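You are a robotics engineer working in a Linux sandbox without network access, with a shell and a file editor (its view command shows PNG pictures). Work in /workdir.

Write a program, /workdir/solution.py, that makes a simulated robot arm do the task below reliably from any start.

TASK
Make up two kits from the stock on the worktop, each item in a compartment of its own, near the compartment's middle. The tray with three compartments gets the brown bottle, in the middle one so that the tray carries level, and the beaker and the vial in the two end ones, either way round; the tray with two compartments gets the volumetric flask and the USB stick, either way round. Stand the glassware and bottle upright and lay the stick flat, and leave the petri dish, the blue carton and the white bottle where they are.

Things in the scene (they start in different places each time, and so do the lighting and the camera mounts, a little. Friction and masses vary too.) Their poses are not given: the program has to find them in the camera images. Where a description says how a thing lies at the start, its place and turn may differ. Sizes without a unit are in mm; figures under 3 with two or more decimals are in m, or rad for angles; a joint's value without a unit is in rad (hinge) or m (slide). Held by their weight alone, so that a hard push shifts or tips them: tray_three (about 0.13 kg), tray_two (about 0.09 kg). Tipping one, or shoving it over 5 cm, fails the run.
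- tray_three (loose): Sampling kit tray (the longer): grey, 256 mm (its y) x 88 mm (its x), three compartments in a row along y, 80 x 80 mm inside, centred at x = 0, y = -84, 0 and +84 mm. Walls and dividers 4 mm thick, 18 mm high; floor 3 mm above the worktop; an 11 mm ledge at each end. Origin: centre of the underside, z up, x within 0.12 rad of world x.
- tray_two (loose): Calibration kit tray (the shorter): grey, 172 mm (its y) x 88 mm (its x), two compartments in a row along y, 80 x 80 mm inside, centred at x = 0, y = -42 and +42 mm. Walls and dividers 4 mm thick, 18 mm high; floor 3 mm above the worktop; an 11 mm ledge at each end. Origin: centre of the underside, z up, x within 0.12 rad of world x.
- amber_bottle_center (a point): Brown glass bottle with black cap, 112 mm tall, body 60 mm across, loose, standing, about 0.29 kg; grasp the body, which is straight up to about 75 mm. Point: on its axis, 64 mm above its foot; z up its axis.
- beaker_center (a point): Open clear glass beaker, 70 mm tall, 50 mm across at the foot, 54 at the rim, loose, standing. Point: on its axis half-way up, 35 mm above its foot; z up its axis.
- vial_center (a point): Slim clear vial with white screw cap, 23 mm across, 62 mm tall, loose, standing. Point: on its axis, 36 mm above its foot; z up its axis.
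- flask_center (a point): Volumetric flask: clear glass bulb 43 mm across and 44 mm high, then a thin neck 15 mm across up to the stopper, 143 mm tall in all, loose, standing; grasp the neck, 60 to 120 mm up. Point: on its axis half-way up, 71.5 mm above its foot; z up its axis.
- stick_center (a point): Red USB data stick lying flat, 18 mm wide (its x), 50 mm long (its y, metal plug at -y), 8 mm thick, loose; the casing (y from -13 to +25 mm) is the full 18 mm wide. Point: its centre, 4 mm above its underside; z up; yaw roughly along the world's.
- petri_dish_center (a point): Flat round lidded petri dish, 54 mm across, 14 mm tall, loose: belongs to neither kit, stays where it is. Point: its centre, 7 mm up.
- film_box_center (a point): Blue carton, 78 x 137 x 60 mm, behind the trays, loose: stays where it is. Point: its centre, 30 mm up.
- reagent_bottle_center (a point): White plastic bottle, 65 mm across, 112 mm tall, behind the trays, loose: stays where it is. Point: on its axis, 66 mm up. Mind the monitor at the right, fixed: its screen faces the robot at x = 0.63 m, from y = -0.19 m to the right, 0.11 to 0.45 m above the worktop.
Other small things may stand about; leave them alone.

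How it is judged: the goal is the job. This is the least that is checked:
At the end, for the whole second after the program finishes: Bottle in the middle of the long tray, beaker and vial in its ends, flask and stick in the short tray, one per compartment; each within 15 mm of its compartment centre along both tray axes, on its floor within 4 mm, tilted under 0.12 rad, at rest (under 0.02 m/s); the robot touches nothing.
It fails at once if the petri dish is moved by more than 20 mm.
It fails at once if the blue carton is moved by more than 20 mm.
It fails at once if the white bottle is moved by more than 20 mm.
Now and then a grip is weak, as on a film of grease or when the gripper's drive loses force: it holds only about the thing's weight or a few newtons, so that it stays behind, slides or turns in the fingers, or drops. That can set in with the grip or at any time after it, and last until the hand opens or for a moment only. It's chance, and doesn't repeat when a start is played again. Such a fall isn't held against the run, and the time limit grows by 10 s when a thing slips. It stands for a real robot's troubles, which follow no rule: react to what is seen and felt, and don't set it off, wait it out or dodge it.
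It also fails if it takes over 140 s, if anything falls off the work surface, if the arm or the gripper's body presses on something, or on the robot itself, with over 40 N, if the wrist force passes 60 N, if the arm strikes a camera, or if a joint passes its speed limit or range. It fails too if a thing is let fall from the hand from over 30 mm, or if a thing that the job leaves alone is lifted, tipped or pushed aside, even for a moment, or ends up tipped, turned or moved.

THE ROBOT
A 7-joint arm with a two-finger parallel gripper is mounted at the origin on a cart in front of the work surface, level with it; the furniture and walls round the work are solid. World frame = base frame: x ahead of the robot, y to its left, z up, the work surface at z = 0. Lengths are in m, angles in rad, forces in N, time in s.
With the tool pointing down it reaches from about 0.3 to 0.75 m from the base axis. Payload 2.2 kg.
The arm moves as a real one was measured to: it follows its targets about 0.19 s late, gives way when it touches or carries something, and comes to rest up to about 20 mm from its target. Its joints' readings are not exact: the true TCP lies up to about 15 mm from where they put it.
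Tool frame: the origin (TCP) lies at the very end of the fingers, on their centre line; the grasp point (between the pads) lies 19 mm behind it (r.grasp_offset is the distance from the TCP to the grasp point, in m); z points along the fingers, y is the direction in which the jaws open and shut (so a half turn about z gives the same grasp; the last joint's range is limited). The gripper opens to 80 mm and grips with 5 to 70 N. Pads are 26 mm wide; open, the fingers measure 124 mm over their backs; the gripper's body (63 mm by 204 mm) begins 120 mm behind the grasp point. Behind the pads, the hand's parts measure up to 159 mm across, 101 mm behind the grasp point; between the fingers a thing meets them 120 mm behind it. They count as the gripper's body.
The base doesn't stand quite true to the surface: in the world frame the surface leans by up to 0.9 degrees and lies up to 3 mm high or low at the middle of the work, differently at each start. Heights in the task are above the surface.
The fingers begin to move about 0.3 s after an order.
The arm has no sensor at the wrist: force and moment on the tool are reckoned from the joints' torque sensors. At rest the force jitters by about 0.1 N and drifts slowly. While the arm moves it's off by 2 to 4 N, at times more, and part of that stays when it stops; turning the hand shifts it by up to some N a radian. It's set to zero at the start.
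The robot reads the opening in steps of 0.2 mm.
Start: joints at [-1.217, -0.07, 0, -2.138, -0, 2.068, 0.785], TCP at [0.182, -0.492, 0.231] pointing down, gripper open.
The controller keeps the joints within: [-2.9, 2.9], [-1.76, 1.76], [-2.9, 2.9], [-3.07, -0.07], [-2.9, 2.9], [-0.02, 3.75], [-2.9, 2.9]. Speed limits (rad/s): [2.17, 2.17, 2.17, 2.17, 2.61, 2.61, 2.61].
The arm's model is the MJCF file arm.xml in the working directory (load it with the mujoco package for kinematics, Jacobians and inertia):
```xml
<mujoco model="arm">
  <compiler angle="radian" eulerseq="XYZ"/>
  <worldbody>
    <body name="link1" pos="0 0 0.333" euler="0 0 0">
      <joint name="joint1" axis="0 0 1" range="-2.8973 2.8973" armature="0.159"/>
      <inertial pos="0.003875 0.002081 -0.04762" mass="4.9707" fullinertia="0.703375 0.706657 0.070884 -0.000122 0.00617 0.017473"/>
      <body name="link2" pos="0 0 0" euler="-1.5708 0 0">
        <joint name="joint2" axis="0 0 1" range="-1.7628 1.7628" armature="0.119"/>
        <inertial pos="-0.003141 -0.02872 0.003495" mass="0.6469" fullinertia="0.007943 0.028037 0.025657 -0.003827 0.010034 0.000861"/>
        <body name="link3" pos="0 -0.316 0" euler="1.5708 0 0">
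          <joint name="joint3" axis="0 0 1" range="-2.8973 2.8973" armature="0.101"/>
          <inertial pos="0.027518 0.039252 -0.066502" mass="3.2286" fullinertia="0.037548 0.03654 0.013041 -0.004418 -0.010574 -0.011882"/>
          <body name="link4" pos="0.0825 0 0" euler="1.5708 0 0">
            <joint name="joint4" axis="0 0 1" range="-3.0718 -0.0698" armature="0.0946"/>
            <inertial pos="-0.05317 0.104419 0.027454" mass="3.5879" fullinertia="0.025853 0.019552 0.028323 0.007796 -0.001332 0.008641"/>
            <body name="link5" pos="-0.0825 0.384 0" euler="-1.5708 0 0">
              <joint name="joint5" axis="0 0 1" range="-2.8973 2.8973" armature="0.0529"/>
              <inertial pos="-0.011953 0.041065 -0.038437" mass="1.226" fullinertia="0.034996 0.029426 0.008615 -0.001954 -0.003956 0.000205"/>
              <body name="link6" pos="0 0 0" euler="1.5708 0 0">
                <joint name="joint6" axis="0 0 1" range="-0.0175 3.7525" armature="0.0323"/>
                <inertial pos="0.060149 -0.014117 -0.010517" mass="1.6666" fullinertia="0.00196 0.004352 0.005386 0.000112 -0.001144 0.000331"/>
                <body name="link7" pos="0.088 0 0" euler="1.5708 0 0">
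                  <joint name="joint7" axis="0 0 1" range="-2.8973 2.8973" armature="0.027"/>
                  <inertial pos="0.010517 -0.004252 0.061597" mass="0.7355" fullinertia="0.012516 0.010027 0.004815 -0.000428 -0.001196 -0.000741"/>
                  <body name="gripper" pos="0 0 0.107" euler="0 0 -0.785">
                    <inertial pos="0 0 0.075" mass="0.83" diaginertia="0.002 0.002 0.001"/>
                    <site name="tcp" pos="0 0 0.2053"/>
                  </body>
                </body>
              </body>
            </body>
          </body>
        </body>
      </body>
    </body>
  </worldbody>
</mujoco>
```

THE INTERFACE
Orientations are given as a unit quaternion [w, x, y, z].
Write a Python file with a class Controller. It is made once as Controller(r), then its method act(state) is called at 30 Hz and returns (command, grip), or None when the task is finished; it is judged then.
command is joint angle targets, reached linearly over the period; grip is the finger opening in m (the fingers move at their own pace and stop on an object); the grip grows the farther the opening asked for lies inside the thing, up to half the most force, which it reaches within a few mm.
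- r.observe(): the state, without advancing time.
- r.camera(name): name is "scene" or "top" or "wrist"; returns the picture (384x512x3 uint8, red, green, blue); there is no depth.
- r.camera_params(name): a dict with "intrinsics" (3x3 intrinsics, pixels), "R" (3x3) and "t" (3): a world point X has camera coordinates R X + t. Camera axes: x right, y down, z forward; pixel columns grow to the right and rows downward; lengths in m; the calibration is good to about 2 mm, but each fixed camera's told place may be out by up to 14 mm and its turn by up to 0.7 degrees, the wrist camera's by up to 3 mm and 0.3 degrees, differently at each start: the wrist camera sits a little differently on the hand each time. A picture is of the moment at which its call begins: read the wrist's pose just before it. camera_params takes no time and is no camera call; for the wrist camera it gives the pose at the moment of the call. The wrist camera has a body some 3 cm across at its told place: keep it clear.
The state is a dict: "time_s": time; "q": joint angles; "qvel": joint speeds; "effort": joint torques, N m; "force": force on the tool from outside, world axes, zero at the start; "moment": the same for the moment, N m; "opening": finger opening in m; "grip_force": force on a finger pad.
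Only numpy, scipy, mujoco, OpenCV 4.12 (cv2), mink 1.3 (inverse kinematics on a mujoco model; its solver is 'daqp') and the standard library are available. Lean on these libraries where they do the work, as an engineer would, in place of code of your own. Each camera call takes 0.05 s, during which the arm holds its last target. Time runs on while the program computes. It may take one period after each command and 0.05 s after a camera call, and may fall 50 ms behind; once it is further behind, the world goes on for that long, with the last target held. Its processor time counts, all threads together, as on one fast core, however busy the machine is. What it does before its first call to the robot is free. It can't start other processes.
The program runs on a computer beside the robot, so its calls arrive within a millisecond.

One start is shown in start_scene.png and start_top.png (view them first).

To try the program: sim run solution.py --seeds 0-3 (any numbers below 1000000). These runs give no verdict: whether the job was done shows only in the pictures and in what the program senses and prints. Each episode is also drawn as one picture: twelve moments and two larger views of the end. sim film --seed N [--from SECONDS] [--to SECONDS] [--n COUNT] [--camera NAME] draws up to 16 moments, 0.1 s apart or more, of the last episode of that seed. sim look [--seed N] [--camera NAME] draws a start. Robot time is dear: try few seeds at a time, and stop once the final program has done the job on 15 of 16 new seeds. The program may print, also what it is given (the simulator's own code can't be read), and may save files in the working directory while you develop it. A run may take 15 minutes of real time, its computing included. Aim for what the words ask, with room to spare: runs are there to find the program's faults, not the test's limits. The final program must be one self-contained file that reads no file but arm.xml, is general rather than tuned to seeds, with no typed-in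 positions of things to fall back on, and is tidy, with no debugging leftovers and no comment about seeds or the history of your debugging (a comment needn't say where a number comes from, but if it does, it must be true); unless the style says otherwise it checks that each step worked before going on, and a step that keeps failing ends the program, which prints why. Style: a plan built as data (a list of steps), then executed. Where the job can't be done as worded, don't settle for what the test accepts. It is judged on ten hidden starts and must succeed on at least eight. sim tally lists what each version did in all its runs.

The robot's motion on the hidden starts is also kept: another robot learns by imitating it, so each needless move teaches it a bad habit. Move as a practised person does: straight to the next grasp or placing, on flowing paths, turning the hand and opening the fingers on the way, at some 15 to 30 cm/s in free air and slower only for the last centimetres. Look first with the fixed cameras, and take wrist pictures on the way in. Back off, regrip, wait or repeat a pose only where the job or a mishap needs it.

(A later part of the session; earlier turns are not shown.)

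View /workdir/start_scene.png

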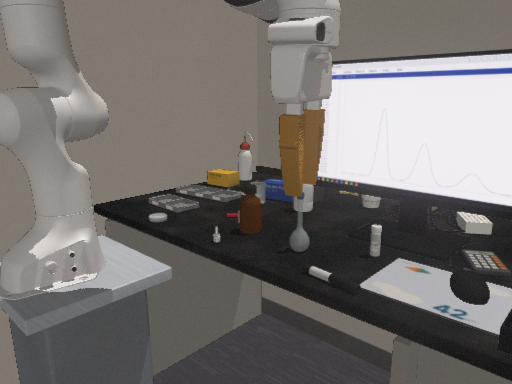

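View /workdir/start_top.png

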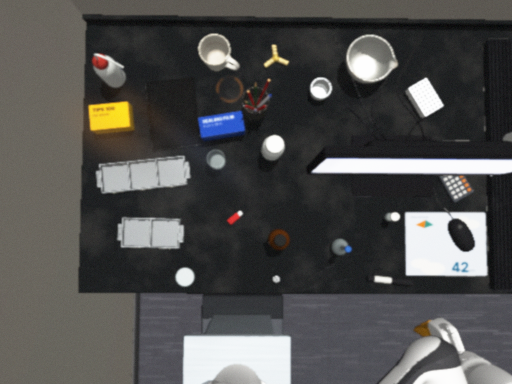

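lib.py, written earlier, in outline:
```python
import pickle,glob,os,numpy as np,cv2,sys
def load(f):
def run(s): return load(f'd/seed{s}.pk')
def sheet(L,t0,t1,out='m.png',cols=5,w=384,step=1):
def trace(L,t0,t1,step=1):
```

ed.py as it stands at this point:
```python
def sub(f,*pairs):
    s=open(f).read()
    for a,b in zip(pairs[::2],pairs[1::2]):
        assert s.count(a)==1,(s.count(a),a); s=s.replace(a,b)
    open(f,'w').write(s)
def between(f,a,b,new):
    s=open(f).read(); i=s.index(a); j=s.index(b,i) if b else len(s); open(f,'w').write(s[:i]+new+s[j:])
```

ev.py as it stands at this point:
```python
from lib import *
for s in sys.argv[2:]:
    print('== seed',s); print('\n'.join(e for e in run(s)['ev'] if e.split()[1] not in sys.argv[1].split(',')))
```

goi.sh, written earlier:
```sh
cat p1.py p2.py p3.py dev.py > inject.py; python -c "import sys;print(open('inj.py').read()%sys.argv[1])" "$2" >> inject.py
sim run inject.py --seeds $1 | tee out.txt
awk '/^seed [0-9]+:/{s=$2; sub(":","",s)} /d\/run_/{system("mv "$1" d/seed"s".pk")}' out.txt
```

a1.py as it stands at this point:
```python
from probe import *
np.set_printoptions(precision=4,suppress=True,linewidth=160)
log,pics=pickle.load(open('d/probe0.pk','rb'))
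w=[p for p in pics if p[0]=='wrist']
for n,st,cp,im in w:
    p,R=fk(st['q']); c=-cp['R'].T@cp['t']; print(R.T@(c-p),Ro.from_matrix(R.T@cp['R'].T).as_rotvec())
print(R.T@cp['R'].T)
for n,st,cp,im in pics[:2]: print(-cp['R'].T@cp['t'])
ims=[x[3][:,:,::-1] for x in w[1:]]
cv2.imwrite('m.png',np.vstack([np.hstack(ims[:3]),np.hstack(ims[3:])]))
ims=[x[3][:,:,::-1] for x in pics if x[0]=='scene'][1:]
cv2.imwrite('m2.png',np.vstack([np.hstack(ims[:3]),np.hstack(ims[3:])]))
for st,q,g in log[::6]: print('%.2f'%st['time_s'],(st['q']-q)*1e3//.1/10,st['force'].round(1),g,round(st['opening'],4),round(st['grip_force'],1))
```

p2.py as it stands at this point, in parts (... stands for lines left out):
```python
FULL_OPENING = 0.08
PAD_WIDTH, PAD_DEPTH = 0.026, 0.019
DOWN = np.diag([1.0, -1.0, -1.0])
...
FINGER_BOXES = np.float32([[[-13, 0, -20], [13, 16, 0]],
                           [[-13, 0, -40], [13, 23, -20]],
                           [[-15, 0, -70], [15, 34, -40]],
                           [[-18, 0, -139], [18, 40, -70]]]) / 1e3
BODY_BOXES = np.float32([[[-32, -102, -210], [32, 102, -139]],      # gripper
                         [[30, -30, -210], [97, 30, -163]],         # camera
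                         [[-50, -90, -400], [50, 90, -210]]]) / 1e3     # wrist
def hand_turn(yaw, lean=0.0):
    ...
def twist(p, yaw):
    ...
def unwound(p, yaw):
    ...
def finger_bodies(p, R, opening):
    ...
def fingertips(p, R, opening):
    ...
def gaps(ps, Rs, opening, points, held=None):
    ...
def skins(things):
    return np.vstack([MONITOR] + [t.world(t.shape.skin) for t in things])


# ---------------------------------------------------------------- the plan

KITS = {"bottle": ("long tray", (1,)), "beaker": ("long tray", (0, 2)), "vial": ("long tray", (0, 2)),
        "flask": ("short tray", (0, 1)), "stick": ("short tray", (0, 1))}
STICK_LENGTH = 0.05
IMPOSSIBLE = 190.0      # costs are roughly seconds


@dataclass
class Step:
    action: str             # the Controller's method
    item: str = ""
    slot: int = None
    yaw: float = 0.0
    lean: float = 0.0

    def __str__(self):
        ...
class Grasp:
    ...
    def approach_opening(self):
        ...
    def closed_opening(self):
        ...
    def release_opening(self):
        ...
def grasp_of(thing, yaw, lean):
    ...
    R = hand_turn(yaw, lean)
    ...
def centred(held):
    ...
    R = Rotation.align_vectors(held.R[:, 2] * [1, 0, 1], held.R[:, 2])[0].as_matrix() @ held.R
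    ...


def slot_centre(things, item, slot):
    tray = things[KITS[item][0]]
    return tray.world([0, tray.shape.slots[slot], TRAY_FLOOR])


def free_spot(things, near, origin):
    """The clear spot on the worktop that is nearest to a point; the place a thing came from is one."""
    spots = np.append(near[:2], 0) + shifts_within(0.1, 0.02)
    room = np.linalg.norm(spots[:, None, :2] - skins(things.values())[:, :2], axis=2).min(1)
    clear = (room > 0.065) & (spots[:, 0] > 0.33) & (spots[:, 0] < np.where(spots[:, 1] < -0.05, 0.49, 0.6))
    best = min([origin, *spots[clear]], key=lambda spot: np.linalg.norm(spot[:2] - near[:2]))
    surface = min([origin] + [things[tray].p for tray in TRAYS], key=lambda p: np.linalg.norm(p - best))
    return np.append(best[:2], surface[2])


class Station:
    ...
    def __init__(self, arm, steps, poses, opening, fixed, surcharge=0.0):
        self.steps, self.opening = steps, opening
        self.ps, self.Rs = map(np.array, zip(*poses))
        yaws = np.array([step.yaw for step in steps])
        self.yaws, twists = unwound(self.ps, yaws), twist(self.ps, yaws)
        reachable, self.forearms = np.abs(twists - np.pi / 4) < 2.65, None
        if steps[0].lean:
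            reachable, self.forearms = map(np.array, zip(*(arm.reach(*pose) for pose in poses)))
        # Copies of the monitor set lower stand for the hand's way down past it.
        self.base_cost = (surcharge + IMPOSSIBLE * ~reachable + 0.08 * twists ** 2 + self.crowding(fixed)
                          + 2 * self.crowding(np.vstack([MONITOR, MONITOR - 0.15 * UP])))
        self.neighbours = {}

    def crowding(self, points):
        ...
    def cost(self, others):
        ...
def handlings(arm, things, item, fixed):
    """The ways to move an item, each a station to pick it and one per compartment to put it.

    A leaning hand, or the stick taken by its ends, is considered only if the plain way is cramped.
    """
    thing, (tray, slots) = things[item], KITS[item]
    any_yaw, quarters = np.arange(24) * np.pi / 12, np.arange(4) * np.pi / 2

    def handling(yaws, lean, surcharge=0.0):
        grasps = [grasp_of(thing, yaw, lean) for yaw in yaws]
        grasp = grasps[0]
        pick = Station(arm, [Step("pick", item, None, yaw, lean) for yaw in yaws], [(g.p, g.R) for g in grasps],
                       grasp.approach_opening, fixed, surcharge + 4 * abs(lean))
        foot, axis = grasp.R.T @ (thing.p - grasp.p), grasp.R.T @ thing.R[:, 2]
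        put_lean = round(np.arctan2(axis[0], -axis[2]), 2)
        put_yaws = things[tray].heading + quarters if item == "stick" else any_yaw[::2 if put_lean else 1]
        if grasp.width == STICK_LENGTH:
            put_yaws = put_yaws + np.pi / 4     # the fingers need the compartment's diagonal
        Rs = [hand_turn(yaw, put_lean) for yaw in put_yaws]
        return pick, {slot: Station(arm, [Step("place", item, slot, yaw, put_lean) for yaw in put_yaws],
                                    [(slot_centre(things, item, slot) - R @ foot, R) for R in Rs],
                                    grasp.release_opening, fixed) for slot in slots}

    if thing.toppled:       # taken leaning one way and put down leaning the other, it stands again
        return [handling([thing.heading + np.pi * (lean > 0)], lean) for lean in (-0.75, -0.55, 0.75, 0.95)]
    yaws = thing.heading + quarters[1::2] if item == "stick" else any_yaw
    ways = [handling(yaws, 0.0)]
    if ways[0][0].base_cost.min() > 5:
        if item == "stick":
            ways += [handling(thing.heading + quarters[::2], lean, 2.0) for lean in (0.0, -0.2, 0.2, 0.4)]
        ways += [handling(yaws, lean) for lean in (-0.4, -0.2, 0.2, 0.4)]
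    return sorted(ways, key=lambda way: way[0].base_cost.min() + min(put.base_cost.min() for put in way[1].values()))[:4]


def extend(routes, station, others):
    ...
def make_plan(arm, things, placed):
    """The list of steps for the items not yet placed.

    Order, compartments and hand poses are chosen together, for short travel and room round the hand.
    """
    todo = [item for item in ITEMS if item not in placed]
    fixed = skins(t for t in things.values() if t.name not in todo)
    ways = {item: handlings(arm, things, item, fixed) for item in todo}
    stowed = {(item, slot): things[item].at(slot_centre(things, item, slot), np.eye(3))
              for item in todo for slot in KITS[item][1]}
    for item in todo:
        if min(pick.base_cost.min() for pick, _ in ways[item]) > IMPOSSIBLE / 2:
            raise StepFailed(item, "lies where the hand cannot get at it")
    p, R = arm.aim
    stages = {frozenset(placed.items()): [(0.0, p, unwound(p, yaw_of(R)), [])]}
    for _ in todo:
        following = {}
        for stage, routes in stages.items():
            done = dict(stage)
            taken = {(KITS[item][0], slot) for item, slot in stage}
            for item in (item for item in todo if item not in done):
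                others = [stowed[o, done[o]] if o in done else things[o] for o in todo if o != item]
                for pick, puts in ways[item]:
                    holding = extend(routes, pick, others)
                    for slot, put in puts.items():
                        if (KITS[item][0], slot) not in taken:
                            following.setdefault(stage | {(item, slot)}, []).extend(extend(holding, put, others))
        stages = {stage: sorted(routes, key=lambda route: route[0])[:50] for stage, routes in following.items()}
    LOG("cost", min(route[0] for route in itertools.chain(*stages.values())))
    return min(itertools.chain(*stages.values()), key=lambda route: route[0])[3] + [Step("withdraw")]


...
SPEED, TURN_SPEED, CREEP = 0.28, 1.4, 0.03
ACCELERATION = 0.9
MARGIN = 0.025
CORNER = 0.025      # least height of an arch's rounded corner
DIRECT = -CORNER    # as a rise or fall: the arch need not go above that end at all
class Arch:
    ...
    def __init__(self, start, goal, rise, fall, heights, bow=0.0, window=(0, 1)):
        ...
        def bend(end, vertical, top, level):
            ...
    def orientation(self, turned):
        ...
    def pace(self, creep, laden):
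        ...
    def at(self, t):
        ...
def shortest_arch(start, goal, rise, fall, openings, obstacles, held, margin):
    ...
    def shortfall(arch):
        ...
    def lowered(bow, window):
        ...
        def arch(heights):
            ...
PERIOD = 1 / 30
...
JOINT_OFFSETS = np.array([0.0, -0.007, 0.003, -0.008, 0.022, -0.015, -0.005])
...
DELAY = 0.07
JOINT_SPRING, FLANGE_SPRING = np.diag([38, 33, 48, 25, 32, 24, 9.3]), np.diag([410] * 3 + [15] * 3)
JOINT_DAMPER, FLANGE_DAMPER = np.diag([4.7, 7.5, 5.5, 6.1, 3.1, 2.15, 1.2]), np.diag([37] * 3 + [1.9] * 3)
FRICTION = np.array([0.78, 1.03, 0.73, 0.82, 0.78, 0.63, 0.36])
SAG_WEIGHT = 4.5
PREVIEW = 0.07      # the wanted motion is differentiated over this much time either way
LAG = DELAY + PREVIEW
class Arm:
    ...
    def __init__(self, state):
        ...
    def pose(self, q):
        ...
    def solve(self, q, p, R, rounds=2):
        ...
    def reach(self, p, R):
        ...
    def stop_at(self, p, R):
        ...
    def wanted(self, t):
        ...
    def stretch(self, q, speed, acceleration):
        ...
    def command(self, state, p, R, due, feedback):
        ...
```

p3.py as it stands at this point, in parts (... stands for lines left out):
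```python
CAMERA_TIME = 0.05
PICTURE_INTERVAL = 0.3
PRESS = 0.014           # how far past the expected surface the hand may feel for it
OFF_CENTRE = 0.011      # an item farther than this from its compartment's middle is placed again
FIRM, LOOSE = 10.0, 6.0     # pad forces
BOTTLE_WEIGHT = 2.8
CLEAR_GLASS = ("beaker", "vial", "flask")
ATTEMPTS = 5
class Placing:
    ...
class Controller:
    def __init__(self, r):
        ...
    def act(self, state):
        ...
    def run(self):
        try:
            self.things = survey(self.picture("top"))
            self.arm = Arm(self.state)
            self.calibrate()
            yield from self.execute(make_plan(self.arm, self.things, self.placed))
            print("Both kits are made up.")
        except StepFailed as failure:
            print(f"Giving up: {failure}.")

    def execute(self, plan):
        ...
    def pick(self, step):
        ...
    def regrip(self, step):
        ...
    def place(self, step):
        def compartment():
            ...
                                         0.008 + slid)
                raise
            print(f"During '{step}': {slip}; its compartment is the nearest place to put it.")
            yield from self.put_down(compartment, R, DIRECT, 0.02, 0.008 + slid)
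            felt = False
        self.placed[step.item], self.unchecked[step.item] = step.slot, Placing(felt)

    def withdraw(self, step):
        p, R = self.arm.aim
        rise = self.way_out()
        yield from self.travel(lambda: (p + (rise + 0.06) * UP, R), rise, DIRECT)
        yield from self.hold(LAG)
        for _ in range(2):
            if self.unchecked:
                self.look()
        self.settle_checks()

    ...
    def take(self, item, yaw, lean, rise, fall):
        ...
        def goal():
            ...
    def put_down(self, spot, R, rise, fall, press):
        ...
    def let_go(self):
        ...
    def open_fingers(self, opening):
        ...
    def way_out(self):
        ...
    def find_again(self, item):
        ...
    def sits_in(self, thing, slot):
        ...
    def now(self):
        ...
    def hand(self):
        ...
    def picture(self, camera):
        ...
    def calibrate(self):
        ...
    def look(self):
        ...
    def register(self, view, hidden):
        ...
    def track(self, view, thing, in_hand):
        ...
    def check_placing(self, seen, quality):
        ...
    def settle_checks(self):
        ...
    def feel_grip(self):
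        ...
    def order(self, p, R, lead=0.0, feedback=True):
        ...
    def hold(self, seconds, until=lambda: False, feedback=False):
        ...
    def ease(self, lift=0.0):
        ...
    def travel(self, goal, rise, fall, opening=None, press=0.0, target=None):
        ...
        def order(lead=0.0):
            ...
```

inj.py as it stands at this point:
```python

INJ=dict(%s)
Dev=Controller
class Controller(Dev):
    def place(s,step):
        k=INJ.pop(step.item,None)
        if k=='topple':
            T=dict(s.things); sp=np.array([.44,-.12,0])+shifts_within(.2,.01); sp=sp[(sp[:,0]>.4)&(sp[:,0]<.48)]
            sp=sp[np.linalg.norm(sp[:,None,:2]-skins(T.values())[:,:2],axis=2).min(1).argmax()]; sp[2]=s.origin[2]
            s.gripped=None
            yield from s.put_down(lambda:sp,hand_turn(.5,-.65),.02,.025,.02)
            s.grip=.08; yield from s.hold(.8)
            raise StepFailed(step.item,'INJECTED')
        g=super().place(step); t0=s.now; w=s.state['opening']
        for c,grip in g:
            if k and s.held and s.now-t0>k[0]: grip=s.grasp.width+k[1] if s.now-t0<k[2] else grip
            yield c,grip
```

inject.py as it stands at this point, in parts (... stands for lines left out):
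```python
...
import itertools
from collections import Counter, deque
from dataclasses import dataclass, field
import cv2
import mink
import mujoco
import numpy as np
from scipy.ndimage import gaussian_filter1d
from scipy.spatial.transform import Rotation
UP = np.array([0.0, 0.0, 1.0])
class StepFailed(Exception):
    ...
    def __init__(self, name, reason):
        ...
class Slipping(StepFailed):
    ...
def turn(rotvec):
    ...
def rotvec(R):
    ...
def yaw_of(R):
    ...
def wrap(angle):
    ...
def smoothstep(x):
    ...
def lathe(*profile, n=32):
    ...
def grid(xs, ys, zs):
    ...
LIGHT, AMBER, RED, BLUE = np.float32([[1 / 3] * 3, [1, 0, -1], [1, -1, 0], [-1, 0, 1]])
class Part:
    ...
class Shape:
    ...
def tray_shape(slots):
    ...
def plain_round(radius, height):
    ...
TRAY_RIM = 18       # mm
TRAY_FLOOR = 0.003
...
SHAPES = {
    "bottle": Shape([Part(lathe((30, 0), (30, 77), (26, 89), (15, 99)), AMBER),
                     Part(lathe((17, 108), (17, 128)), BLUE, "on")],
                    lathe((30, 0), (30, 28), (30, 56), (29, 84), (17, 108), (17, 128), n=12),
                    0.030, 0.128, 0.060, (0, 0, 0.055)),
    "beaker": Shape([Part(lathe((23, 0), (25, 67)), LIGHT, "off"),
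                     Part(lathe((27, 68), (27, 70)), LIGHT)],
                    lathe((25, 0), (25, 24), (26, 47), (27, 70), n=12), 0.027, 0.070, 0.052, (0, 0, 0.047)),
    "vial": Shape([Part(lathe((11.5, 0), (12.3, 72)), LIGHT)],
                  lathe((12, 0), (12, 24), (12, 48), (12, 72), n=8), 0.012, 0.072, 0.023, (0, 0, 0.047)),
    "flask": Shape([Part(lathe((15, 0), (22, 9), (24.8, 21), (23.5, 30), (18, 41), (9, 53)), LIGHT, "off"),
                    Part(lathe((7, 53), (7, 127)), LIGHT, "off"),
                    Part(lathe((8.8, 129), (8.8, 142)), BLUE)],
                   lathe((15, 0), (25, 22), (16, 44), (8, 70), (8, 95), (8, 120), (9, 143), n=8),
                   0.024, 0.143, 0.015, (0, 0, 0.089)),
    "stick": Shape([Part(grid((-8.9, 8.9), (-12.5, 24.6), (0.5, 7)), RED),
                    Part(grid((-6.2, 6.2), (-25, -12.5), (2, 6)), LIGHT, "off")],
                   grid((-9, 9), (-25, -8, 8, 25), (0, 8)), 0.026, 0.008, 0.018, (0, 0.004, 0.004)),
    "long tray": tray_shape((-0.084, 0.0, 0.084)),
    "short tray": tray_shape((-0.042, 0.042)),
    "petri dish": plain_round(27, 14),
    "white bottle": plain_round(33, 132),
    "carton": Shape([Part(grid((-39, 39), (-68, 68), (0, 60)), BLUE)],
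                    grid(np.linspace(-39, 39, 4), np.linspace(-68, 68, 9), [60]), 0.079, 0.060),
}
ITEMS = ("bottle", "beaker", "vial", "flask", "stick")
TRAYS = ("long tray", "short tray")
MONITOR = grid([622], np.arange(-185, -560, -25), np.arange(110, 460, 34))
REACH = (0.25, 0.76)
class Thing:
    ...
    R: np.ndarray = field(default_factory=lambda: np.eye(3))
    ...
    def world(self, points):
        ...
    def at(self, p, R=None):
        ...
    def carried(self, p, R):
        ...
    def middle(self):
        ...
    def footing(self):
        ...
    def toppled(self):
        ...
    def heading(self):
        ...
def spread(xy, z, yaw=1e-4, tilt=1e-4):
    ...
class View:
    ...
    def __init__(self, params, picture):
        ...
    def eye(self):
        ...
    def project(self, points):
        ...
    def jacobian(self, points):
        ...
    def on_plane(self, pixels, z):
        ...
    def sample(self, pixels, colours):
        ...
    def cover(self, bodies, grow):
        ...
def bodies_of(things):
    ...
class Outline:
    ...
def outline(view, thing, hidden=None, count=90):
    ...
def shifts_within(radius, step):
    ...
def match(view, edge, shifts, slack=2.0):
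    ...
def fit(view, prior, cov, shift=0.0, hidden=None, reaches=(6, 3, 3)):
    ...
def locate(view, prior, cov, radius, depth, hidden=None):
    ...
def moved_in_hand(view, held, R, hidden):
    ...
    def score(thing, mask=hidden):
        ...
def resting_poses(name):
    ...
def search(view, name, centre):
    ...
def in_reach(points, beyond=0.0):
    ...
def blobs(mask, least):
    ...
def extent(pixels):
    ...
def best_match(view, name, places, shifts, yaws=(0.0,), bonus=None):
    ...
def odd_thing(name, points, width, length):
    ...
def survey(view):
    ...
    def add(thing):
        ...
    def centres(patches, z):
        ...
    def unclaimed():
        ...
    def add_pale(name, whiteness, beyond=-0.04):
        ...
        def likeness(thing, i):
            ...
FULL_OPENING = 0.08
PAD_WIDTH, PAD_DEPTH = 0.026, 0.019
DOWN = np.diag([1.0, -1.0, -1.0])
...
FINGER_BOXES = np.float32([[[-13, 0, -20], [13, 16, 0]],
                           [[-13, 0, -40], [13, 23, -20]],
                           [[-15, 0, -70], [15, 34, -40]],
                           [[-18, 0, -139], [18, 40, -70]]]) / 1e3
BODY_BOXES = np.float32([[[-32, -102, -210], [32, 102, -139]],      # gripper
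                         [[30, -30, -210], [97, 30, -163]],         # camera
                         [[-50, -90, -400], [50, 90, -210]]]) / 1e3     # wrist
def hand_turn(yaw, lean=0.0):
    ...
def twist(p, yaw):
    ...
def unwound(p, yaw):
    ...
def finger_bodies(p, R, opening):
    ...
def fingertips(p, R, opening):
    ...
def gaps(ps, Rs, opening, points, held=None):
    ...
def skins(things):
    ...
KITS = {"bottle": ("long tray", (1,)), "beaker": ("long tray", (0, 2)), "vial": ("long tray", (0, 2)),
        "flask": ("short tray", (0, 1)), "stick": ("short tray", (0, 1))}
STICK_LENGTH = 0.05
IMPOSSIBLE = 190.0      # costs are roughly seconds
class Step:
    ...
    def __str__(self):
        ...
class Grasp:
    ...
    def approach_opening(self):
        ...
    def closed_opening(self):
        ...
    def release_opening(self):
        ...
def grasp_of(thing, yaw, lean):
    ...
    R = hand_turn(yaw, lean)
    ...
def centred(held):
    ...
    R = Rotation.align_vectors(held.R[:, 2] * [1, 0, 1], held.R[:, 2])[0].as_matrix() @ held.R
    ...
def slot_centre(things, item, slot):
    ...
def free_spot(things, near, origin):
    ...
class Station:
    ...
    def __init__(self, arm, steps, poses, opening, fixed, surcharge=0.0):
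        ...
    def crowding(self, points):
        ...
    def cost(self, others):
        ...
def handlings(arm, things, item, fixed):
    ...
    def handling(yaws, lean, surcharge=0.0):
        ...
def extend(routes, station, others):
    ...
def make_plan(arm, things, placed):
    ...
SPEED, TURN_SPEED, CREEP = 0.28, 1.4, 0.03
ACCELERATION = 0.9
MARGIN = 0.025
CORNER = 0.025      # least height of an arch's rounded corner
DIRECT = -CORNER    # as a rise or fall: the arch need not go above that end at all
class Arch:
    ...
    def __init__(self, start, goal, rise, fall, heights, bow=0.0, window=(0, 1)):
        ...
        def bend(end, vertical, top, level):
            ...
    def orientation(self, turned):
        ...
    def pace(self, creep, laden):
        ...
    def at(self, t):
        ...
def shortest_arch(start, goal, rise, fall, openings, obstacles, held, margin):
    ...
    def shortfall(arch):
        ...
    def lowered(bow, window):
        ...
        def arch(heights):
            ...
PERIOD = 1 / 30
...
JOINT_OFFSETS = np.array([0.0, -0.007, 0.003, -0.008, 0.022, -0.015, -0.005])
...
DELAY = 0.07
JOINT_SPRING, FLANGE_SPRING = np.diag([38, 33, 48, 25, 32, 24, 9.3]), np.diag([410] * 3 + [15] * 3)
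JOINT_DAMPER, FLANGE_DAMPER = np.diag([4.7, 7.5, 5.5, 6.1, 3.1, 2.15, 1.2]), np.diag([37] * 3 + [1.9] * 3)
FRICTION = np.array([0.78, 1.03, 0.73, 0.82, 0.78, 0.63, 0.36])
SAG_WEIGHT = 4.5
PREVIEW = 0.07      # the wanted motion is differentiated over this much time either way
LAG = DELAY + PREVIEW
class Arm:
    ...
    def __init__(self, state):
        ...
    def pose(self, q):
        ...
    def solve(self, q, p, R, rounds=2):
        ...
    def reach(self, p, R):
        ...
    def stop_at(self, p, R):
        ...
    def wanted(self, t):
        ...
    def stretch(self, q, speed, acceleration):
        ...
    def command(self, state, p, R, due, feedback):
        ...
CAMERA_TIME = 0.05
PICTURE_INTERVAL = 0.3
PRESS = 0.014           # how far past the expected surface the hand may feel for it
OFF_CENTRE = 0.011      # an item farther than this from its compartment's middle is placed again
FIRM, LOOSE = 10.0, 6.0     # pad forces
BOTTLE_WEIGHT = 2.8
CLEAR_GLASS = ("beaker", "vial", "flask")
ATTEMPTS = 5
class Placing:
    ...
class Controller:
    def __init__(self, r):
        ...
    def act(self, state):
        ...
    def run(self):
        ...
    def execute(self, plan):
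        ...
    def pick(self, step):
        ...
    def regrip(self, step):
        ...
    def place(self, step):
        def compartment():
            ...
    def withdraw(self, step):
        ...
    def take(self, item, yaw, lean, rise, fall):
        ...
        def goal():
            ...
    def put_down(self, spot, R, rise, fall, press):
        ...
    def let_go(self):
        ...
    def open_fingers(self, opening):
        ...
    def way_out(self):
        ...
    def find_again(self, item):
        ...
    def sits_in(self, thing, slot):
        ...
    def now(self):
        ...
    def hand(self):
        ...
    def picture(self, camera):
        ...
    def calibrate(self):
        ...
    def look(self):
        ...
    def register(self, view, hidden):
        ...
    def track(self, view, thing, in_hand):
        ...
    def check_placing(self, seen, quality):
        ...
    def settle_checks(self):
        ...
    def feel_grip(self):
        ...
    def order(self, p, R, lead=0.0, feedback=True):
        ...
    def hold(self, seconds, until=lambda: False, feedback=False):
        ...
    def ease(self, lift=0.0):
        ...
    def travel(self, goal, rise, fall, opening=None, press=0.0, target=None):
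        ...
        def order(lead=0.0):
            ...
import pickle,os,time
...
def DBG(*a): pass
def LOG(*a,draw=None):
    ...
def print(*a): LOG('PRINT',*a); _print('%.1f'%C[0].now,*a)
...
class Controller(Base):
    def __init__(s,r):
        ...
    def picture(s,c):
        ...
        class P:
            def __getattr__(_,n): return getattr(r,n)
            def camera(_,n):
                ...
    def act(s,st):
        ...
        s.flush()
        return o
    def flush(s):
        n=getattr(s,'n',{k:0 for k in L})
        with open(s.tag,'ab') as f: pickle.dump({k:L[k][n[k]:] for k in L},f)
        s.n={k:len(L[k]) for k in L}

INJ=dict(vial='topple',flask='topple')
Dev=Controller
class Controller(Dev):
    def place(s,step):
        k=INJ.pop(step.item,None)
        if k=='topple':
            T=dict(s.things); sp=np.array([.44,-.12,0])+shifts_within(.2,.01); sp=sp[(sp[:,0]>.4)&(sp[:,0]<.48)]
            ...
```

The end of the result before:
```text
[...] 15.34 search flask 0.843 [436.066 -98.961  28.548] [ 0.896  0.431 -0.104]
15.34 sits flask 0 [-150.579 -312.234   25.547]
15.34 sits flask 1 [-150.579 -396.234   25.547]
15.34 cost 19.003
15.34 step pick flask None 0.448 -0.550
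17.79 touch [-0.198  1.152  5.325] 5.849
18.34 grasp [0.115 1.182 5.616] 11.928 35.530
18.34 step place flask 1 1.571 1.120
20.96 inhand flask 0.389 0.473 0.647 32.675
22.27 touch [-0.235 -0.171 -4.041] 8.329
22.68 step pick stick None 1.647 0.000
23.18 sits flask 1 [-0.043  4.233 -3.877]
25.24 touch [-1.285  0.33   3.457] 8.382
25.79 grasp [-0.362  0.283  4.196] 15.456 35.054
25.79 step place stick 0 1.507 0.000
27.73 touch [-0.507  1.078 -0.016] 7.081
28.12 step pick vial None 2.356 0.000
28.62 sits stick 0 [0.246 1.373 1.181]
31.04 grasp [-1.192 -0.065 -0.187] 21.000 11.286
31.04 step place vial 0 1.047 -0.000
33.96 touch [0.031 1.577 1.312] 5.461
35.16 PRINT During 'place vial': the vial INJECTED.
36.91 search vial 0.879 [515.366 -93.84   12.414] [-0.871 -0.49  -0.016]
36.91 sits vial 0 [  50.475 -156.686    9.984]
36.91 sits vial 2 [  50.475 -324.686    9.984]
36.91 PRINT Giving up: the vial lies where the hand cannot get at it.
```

```bash
cd /workdir; cat > a7.py <<'E'
from lib import *
exec(open('p1.py').read()+open('p2.py').read()+open('p3.py').read())
log,pics=pickle.load(open('d/probe0.pk','rb')); arm=Arm(pics[0][1])
for p,h in (((.447,-.204),.59),((.474,-.117),3.65)):
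  for lean in (-.75,-.55,-.35,.55,.75,.95):
    P=np.r_[p,.01]; R=hand_turn(h+np.pi*(lean>0),lean); g,F=arm.reach(P,R); print(p,lean,g,arm.data.qpos,gaps(P[None],R,.04,MONITOR).min().round(3),np.linalg.norm(F[:,None]-MONITOR,axis=2).min().round(3))
for p in ((.35,0),(.45,0),(.55,0),(.63,0)):
  print(p,[''.join('.#'[int(arm.reach(np.r_[p,.01],hand_turn(h+np.pi*(l>0),l))[0])] for l in (-.75,-.55,-.35,.55,.75,.95)) for h in np.arange(12)*np.pi/6])
E
python a7.py; sim film --seed 5 --from 15 --to 24 --n 12
```

```text
(0.447, -0.204) -0.75 True [-0.15  0.64  0.   -1.82 -0.5   1.82  0.33] 0.0 0.121
(0.447, -0.204) -0.55 True [-0.22  0.49  0.   -2.01 -0.44  2.06  0.27] 0.0 0.138
(0.447, -0.204) -0.35 True [-0.3   0.36  0.   -2.18 -0.36  2.29  0.17] 0.0 0.177
(0.447, -0.204) 0.55 False [-0.22  0.52 -0.22 -1.91 -0.17  2.08  2.84] 0.0 0.126
(0.447, -0.204) 0.75 False [-0.1   0.74 -0.3  -1.58 -0.22  1.79  2.84] 0.0 0.043
(0.447, -0.204) 0.95 False [-0.03  1.06 -0.34 -1.12 -0.27  1.44  2.84] 0.0 0.055
(0.474, -0.117) -0.75 False [-0.88  0.49  0.11 -2.58 -1.27  3.69 -2.34] 0.149 0.379
(0.474, -0.117) -0.55 False [-0.71  0.33  0.   -2.33 -2.23  3.4  -1.26] 0.138 0.296
(0.474, -0.117) -0.35 False [-1.01  0.23  0.02 -2.58 -2.71  3.15 -1.11] 0.114 0.427
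(0.474, -0.117) 0.55 True [-0.32  0.18 -0.   -2.57  1.55  2.75 -1.52] 0.138 0.288
(0.474, -0.117) 0.75 False [-0.45  0.21 -0.   -2.59  1.77  2.54 -1.84] 0.149 0.307
(0.474, -0.117) 0.95 False [-0.6   0.29  0.   -2.6   1.85  2.29 -2.06] 0.157 0.339
(0.35, 0) ['######', '######', '###...', '###...', '###...', '......', '......', '......', '######', '######', '######', '######']
(0.45, 0) ['######', '######', '###...', '###...', '###...', '..#...', '......', '......', '######', '######', '######', '######']
(0.55, 0) ['#####.', '#####.', '###...', '###...', '###...', '.##...', '......', '...#..', '######', '######', '######', '#####.']
(0.63, 0) ['..#...', '.##...', '###...', '###...', '###...', '.##...', '......', '...#..', '######', '######', '#####.', '.###..']
picture: /workdir/pics/part_0_5.png
```

View /workdir/pics/part_0_5.png

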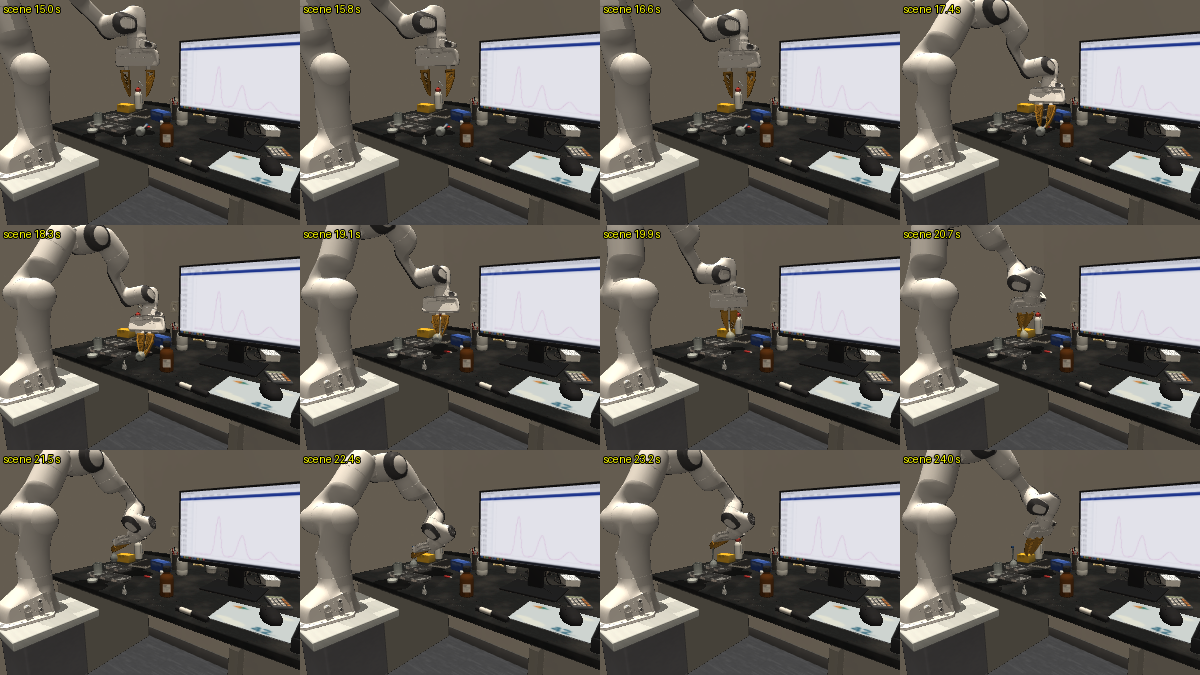

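```bash
cd /workdir; python - <<'E'
from ed import *
sub('p2.py','''    lean: float = 0.0
''','''    lean: float = 0.0
    spot: np.ndarray = None     # on the worktop
''','''    return sorted(ways, key=lambda way: way[0].base_cost.min() + min(put.base_cost.min() for put in way[1].values()))[:4]
''','''    return sorted(ways, key=least_cost)[:4]


def least_cost(way):
    pick, puts = way
    return pick.base_cost.min() + min(put.base_cost.min() for put in puts.values())


def turning_round(arm, things, item, cost_as_it_lies):
    """Steps that lay a toppled item down so that it is easier to stand up; none if that gains nothing."""
    thing, others = things[item], skins(t for t in things.values() if t.name != item)
    yaws = thing.heading + np.array([0, np.pi])
    grasps = [grasp_of(thing, yaw, 0.0) for yaw in yaws]
    pick = Station(arm, [Step("pick", item, yaw=yaw) for yaw in yaws], [(g.p, g.R) for g in grasps],
                   grasps[0].approach_opening, others)
    first = pick.steps[pick.base_cost.argmin()]
    spots = clear_spots(others, thing.middle, 0.3, thing.shape.height / 2 + 0.04)
    spots = sorted(spots, key=lambda spot: abs(spot[1]) + np.linalg.norm(spot - thing.middle))
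    options = [(cost_as_it_lies, [])]
    for spot, heading in itertools.product(spots[:20:5], (-1.7, -1.0, 1.0, 1.7)):
        spot = spot + things[KITS[item][0]].p[2] * UP
        turned = thing.at(thing.p, turn((heading - thing.heading) * UP) @ thing.R)
        turned.p = turned.p + spot - turned.footing
        yaw = first.yaw + heading - thing.heading
        if abs(twist(spot, yaw) - np.pi / 4) < TWIST_RANGE:
            cost = min(map(least_cost, handlings(arm, {**things, item: turned}, item, others)))
            options.append((cost + pick.base_cost.min() + 8, [first, Step("lay", item, yaw=yaw, spot=spot)]))
            if cost < CRAMPED:
                break
    return min(options, key=lambda option: option[0])[1]
''','''        if min(pick.base_cost.min() for pick, _ in ways[item]) > IMPOSSIBLE / 2:
''','''        cost = min(map(least_cost, ways[item]))
        LOG("least", item, cost)
        if things[item].toppled and cost > CRAMPED and (steps := turning_round(arm, things, item, cost)):
            return steps
        if cost > IMPOSSIBLE:
''','IMPOSSIBLE = 190.0      # costs are roughly seconds','CRAMPED, IMPOSSIBLE = 25.0, 100.0      # costs, which are roughly seconds\nTWIST_RANGE = 2.65','np.pi / 4) < 2.65, None','np.pi / 4) < TWIST_RANGE, None',
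'"""The list of steps for the items not yet placed.','"""The list of steps for the items not yet placed, or for turning round one that lies awkwardly.')
between('p2.py','def free_spot','    surface = min(','''def clear_spots(obstacles, near, radius, room):
    """Spots on the worktop round a point that have the room, in easy reach and away from the monitor."""
    spots = np.append(near[:2], 0) + shifts_within(radius, 0.02)
    x, y = spots[:, :2].T
    spots = spots[(x > 0.34) & (np.hypot(x, y) < 0.6) & ((x < 0.49) | (y > -0.05))]
    return spots[np.linalg.norm(spots[:, None, :2] - obstacles[:, :2], axis=2).min(1) > room]


def free_spot(things, near, origin):
    """The clear spot that is nearest to a point; the place a thing came from is one."""
    best = min([origin, *clear_spots(skins(things.values()), near, 0.1, 0.065)],
               key=lambda spot: np.linalg.norm(spot[:2] - near[:2]))
''')
sub('p3.py','''            yield from self.execute(make_plan(self.arm, self.things, self.placed))
''','''            for _ in range(ATTEMPTS):
                yield from self.execute(make_plan(self.arm, self.things, self.placed))
                if len(self.placed) == len(ITEMS):
                    print("Both kits are made up.")
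                    return
''','''            print("Both kits are made up.")
        except''','''            print("Giving up: turning a toppled item round does not bring it within the hand's reach.")
        except''','''    def withdraw''','''    def lay(self, step):
        try:
            yield from self.put_down(lambda: step.spot, hand_turn(step.yaw), 0.02, 0.01, PRESS)
        except Slipping:
            yield from self.put_down(lambda: step.spot, hand_turn(step.yaw), DIRECT, 0.01, PRESS)

    def withdraw''')
sub('inj.py','hand_turn(.5,-.65)','hand_turn(*INJ.get("pose",(.5,-.65)))')
E
bash goi.sh 4,5 "vial='topple',flask='topple'"; python ev.py fit,arch,chk,calib,register,cost,sits 4 5; bash goi.sh 6,1 "beaker='topple',bottle='topple',pose=(1.5,.9)"; python ev.py fit,arch,chk,calib,register,cost,least 6 1
```

```text
seed 4: stopped at 29.22 s: the program stopped with an error, or used up its computing time (29.22 s, 1.98 s of it while the program computed)
  peaks (forces smoothed over 0.04 s; joint_speed as a share of its limit): {'wrist_N': 11.06, 'joint_speed': 0.72}
  printed:
    Traceback (most recent call last):
      File "/workdir/inject.py", line 1439, in flush
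        with open(s.tag,'ab') as f: pickle.dump({k:L[k][n[k]:] for k in L},f)
                                    ~~~~~~~~~~~^^^^^^^^^^^^^^^^^^^^^^^^^^^^^^
    OSError: [Errno 27] File too large
    
    During handling of the above exception, another exception occurred:
    
    Traceback (most recent call last):
      File "/workdir/inject.py", line 1435, in act
        s.flush()
        ~~~~~~~^^
      File "/workdir/inject.py", line 1439, in flush
        with open(s.tag,'ab') as f: pickle.dump({k:L[k][n[k]:] for k in L},f)
             ~~~~^^^^^^^^^^^^
    OSError: [Errno 27] File too large
    d/run_220270223.pk
    6.7 During 'place flask': the flask INJECTED.
    26.1 During 'place vial': the vial INJECTED.
seed 5: stopped at 25.26 s: the program stopped with an error, or used up its computing time (25.26 s, 1.23 s of it while the program computed)
  peaks (forces smoothed over 0.04 s; joint_speed as a share of its limit): {'wrist_N': 5.9, 'joint_speed': 0.62}
  printed:
    Traceback (most recent call last):
      File "/workdir/inject.py", line 1435, in act
        s.flush()
        ~~~~~~~^^
      File "/workdir/inject.py", line 1439, in flush
        with open(s.tag,'ab') as f: pickle.dump({k:L[k][n[k]:] for k in L},f)
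                                    ~~~~~~~~~~~^^^^^^^^^^^^^^^^^^^^^^^^^^^^^^
    OSError: [Errno 27] File too large
    d/run_220270223.pk
    5.7 During 'place beaker': the beaker is held only loosely; its compartment is the nearest place to put it.
    13.8 During 'place flask': the flask INJECTED.
seed 4 drawn, picture: /workdir/pics/film_17_4.png
seed 5 drawn, picture: /workdir/pics/film_17_5.png
2 run
== seed 4
seed 6: ran (39.94 s, 2.27 s of it while the program computed)
  peaks (forces smoothed over 0.04 s; joint_speed as a share of its limit): {'wrist_N': 9.62, 'joint_speed': 0.76}
  printed:
    d/run_220321418.pk
    7.4 During 'place beaker': the beaker INJECTED.
    16.9 During 'pick stick': the beaker is not seen to sit in its compartment.
    20.4 During 'pick beaker': the beaker is not where it was expected.
    31.9 During 'pick beaker': the beaker is not gripped firmly.
    38.5 During 'pick beaker': the beaker is not gripped firmly.
    38.5 Giving up: the beaker is not gripped firmly.
seed 1: stopped at 15.17 s: the arm or the gripper's body pressed on something with over 40 N (arm wrist2 on wall_x0_c0) (15.17 s, 0.81 s of it while the program computed)
  peaks (forces smoothed over 0.04 s; joint_speed as a share of its limit): {'wrist_N': 8.24, 'joint_speed': 0.76}
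  printed:
    d/run_220321014.pk
    7.7 During 'place beaker': the beaker INJECTED.
seed 1 drawn, picture: /workdir/pics/film_19_1.png
seed 6 drawn, picture: /workdir/pics/film_19_6.png
2 run
== seed 6
0.11 step pick beaker None 5.760 0.000
2.74 grasp [0.806 0.389 0.257] 50.064 20.749
2.74 step place beaker 2 5.760 0.000
6.22 touch [-0.503  0.245 -2.728] 7.718
7.39 PRINT During 'place beaker': the beaker INJECTED.
9.38 search beaker 0.553 [ 356.627 -248.303   27.962] [-0.119 -0.993  0.018]
9.38 sits beaker 0 [-300.899 -253.752   26.081]
9.38 sits beaker 2 [-300.899 -421.752   26.081]
9.38 step pick beaker None 1.451 0.750
12.09 grasp [-1.639  0.437 -0.032] 50.064 21.203
12.09 step place beaker 2 1.571 -0.800
15.19 touch [ 4.282  4.707 60.66 ] 10.210
15.56 step pick stick None 5.772 0.000
16.94 PRINT During 'pick stick': the beaker is not seen to sit in its compartment.
18.38 search beaker 0.322 [665.218 180.276  24.426] [-0.999 -0.038 -0.015]
18.38 sits beaker 0 [ 37.708 155.468  16.283]
18.38 sits beaker 2 [ 37.708 -12.532  16.283]
18.38 step pick beaker None 0.038 0.000
20.43 PRINT During 'pick beaker': the beaker is not where it was expected.
22.00 search beaker 0.353 [645.686 225.705  32.105] [ 0.037 -0.999 -0.009]
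22.00 sits beaker 0 [ 21.058 201.404  24.238]
22.00 sits beaker 2 [21.058 33.404 24.238]
22.00 step pick stick None 5.776 0.000
24.36 touch [-1.133 -0.076 -1.128] 7.773
24.91 grasp [-0.497 -0.032 -0.59 ] 15.456 35.208
24.91 step place stick 0 -0.026 -0.000
26.74 touch [-0.902 -0.063  0.911] 16.885
27.14 step pick beaker None 1.608 0.750
27.64 sits stick 0 [-2.117 -0.187 -1.791]
31.07 grasp [-1.071 -0.141  0.135] 3.696 13.527
31.94 PRINT During 'pick beaker': the beaker is not gripped firmly.
33.79 search beaker 0.304 [569.394  41.691  29.413] [1.    0.011 0.019]
33.79 sits beaker 0 [-67.872  22.815  22.194]
33.79 sits beaker 2 [ -67.872 -145.185   22.194]
33.79 step pick beaker None 0.011 0.000
37.67 grasp [0.041 0.061 0.486] 1.848 20.707
38.54 PRINT During 'pick beaker': the beaker is not gripped firmly.
38.54 PRINT Giving up: the beaker is not gripped firmly.
== seed 1
0.23 step pick beaker None 5.498 0.000
2.95 grasp [ 0.148  0.805 -0.054] 50.064 23.586
2.95 step place beaker 2 0.262 0.000
6.57 touch [-0.797  0.252 -1.713] 5.495
7.73 PRINT During 'place beaker': the beaker INJECTED.
9.72 search beaker 0.680 [ 411.958 -264.796   25.52 ] [-0.043 -0.999  0.027]
9.72 sits beaker 0 [ -80.831 -459.13    22.52 ]
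9.72 sits beaker 2 [ -80.831 -627.13    22.52 ]
9.72 step pick beaker None 1.528 0.750
12.62 grasp [-1.724  0.311 -0.19 ] 50.232 28.076
12.62 step place beaker 2 1.571 -0.790
mv: cannot stat 'd/run_220270223.pk': No such file or directory
Traceback (most recent call last):
  File "/workdir/ev.py", line 3, in <module>
    print('== seed',s); print('\n'.join(e for e in run(s)['ev'] if e.split()[1] not in sys.argv[1].split(',')))
                                                   ~~~^^^
  File "/workdir/lib.py", line 10, in run
    def run(s): return load(f'd/seed{s}.pk')
                       ~~~~^^^^^^^^^^^^^^^^^
  File "/workdir/lib.py", line 7, in load
    try: x=pickle.load(h)
           ~~~~~~~~~~~^^^
_pickle.UnpicklingError: unpickling stack underflow
```

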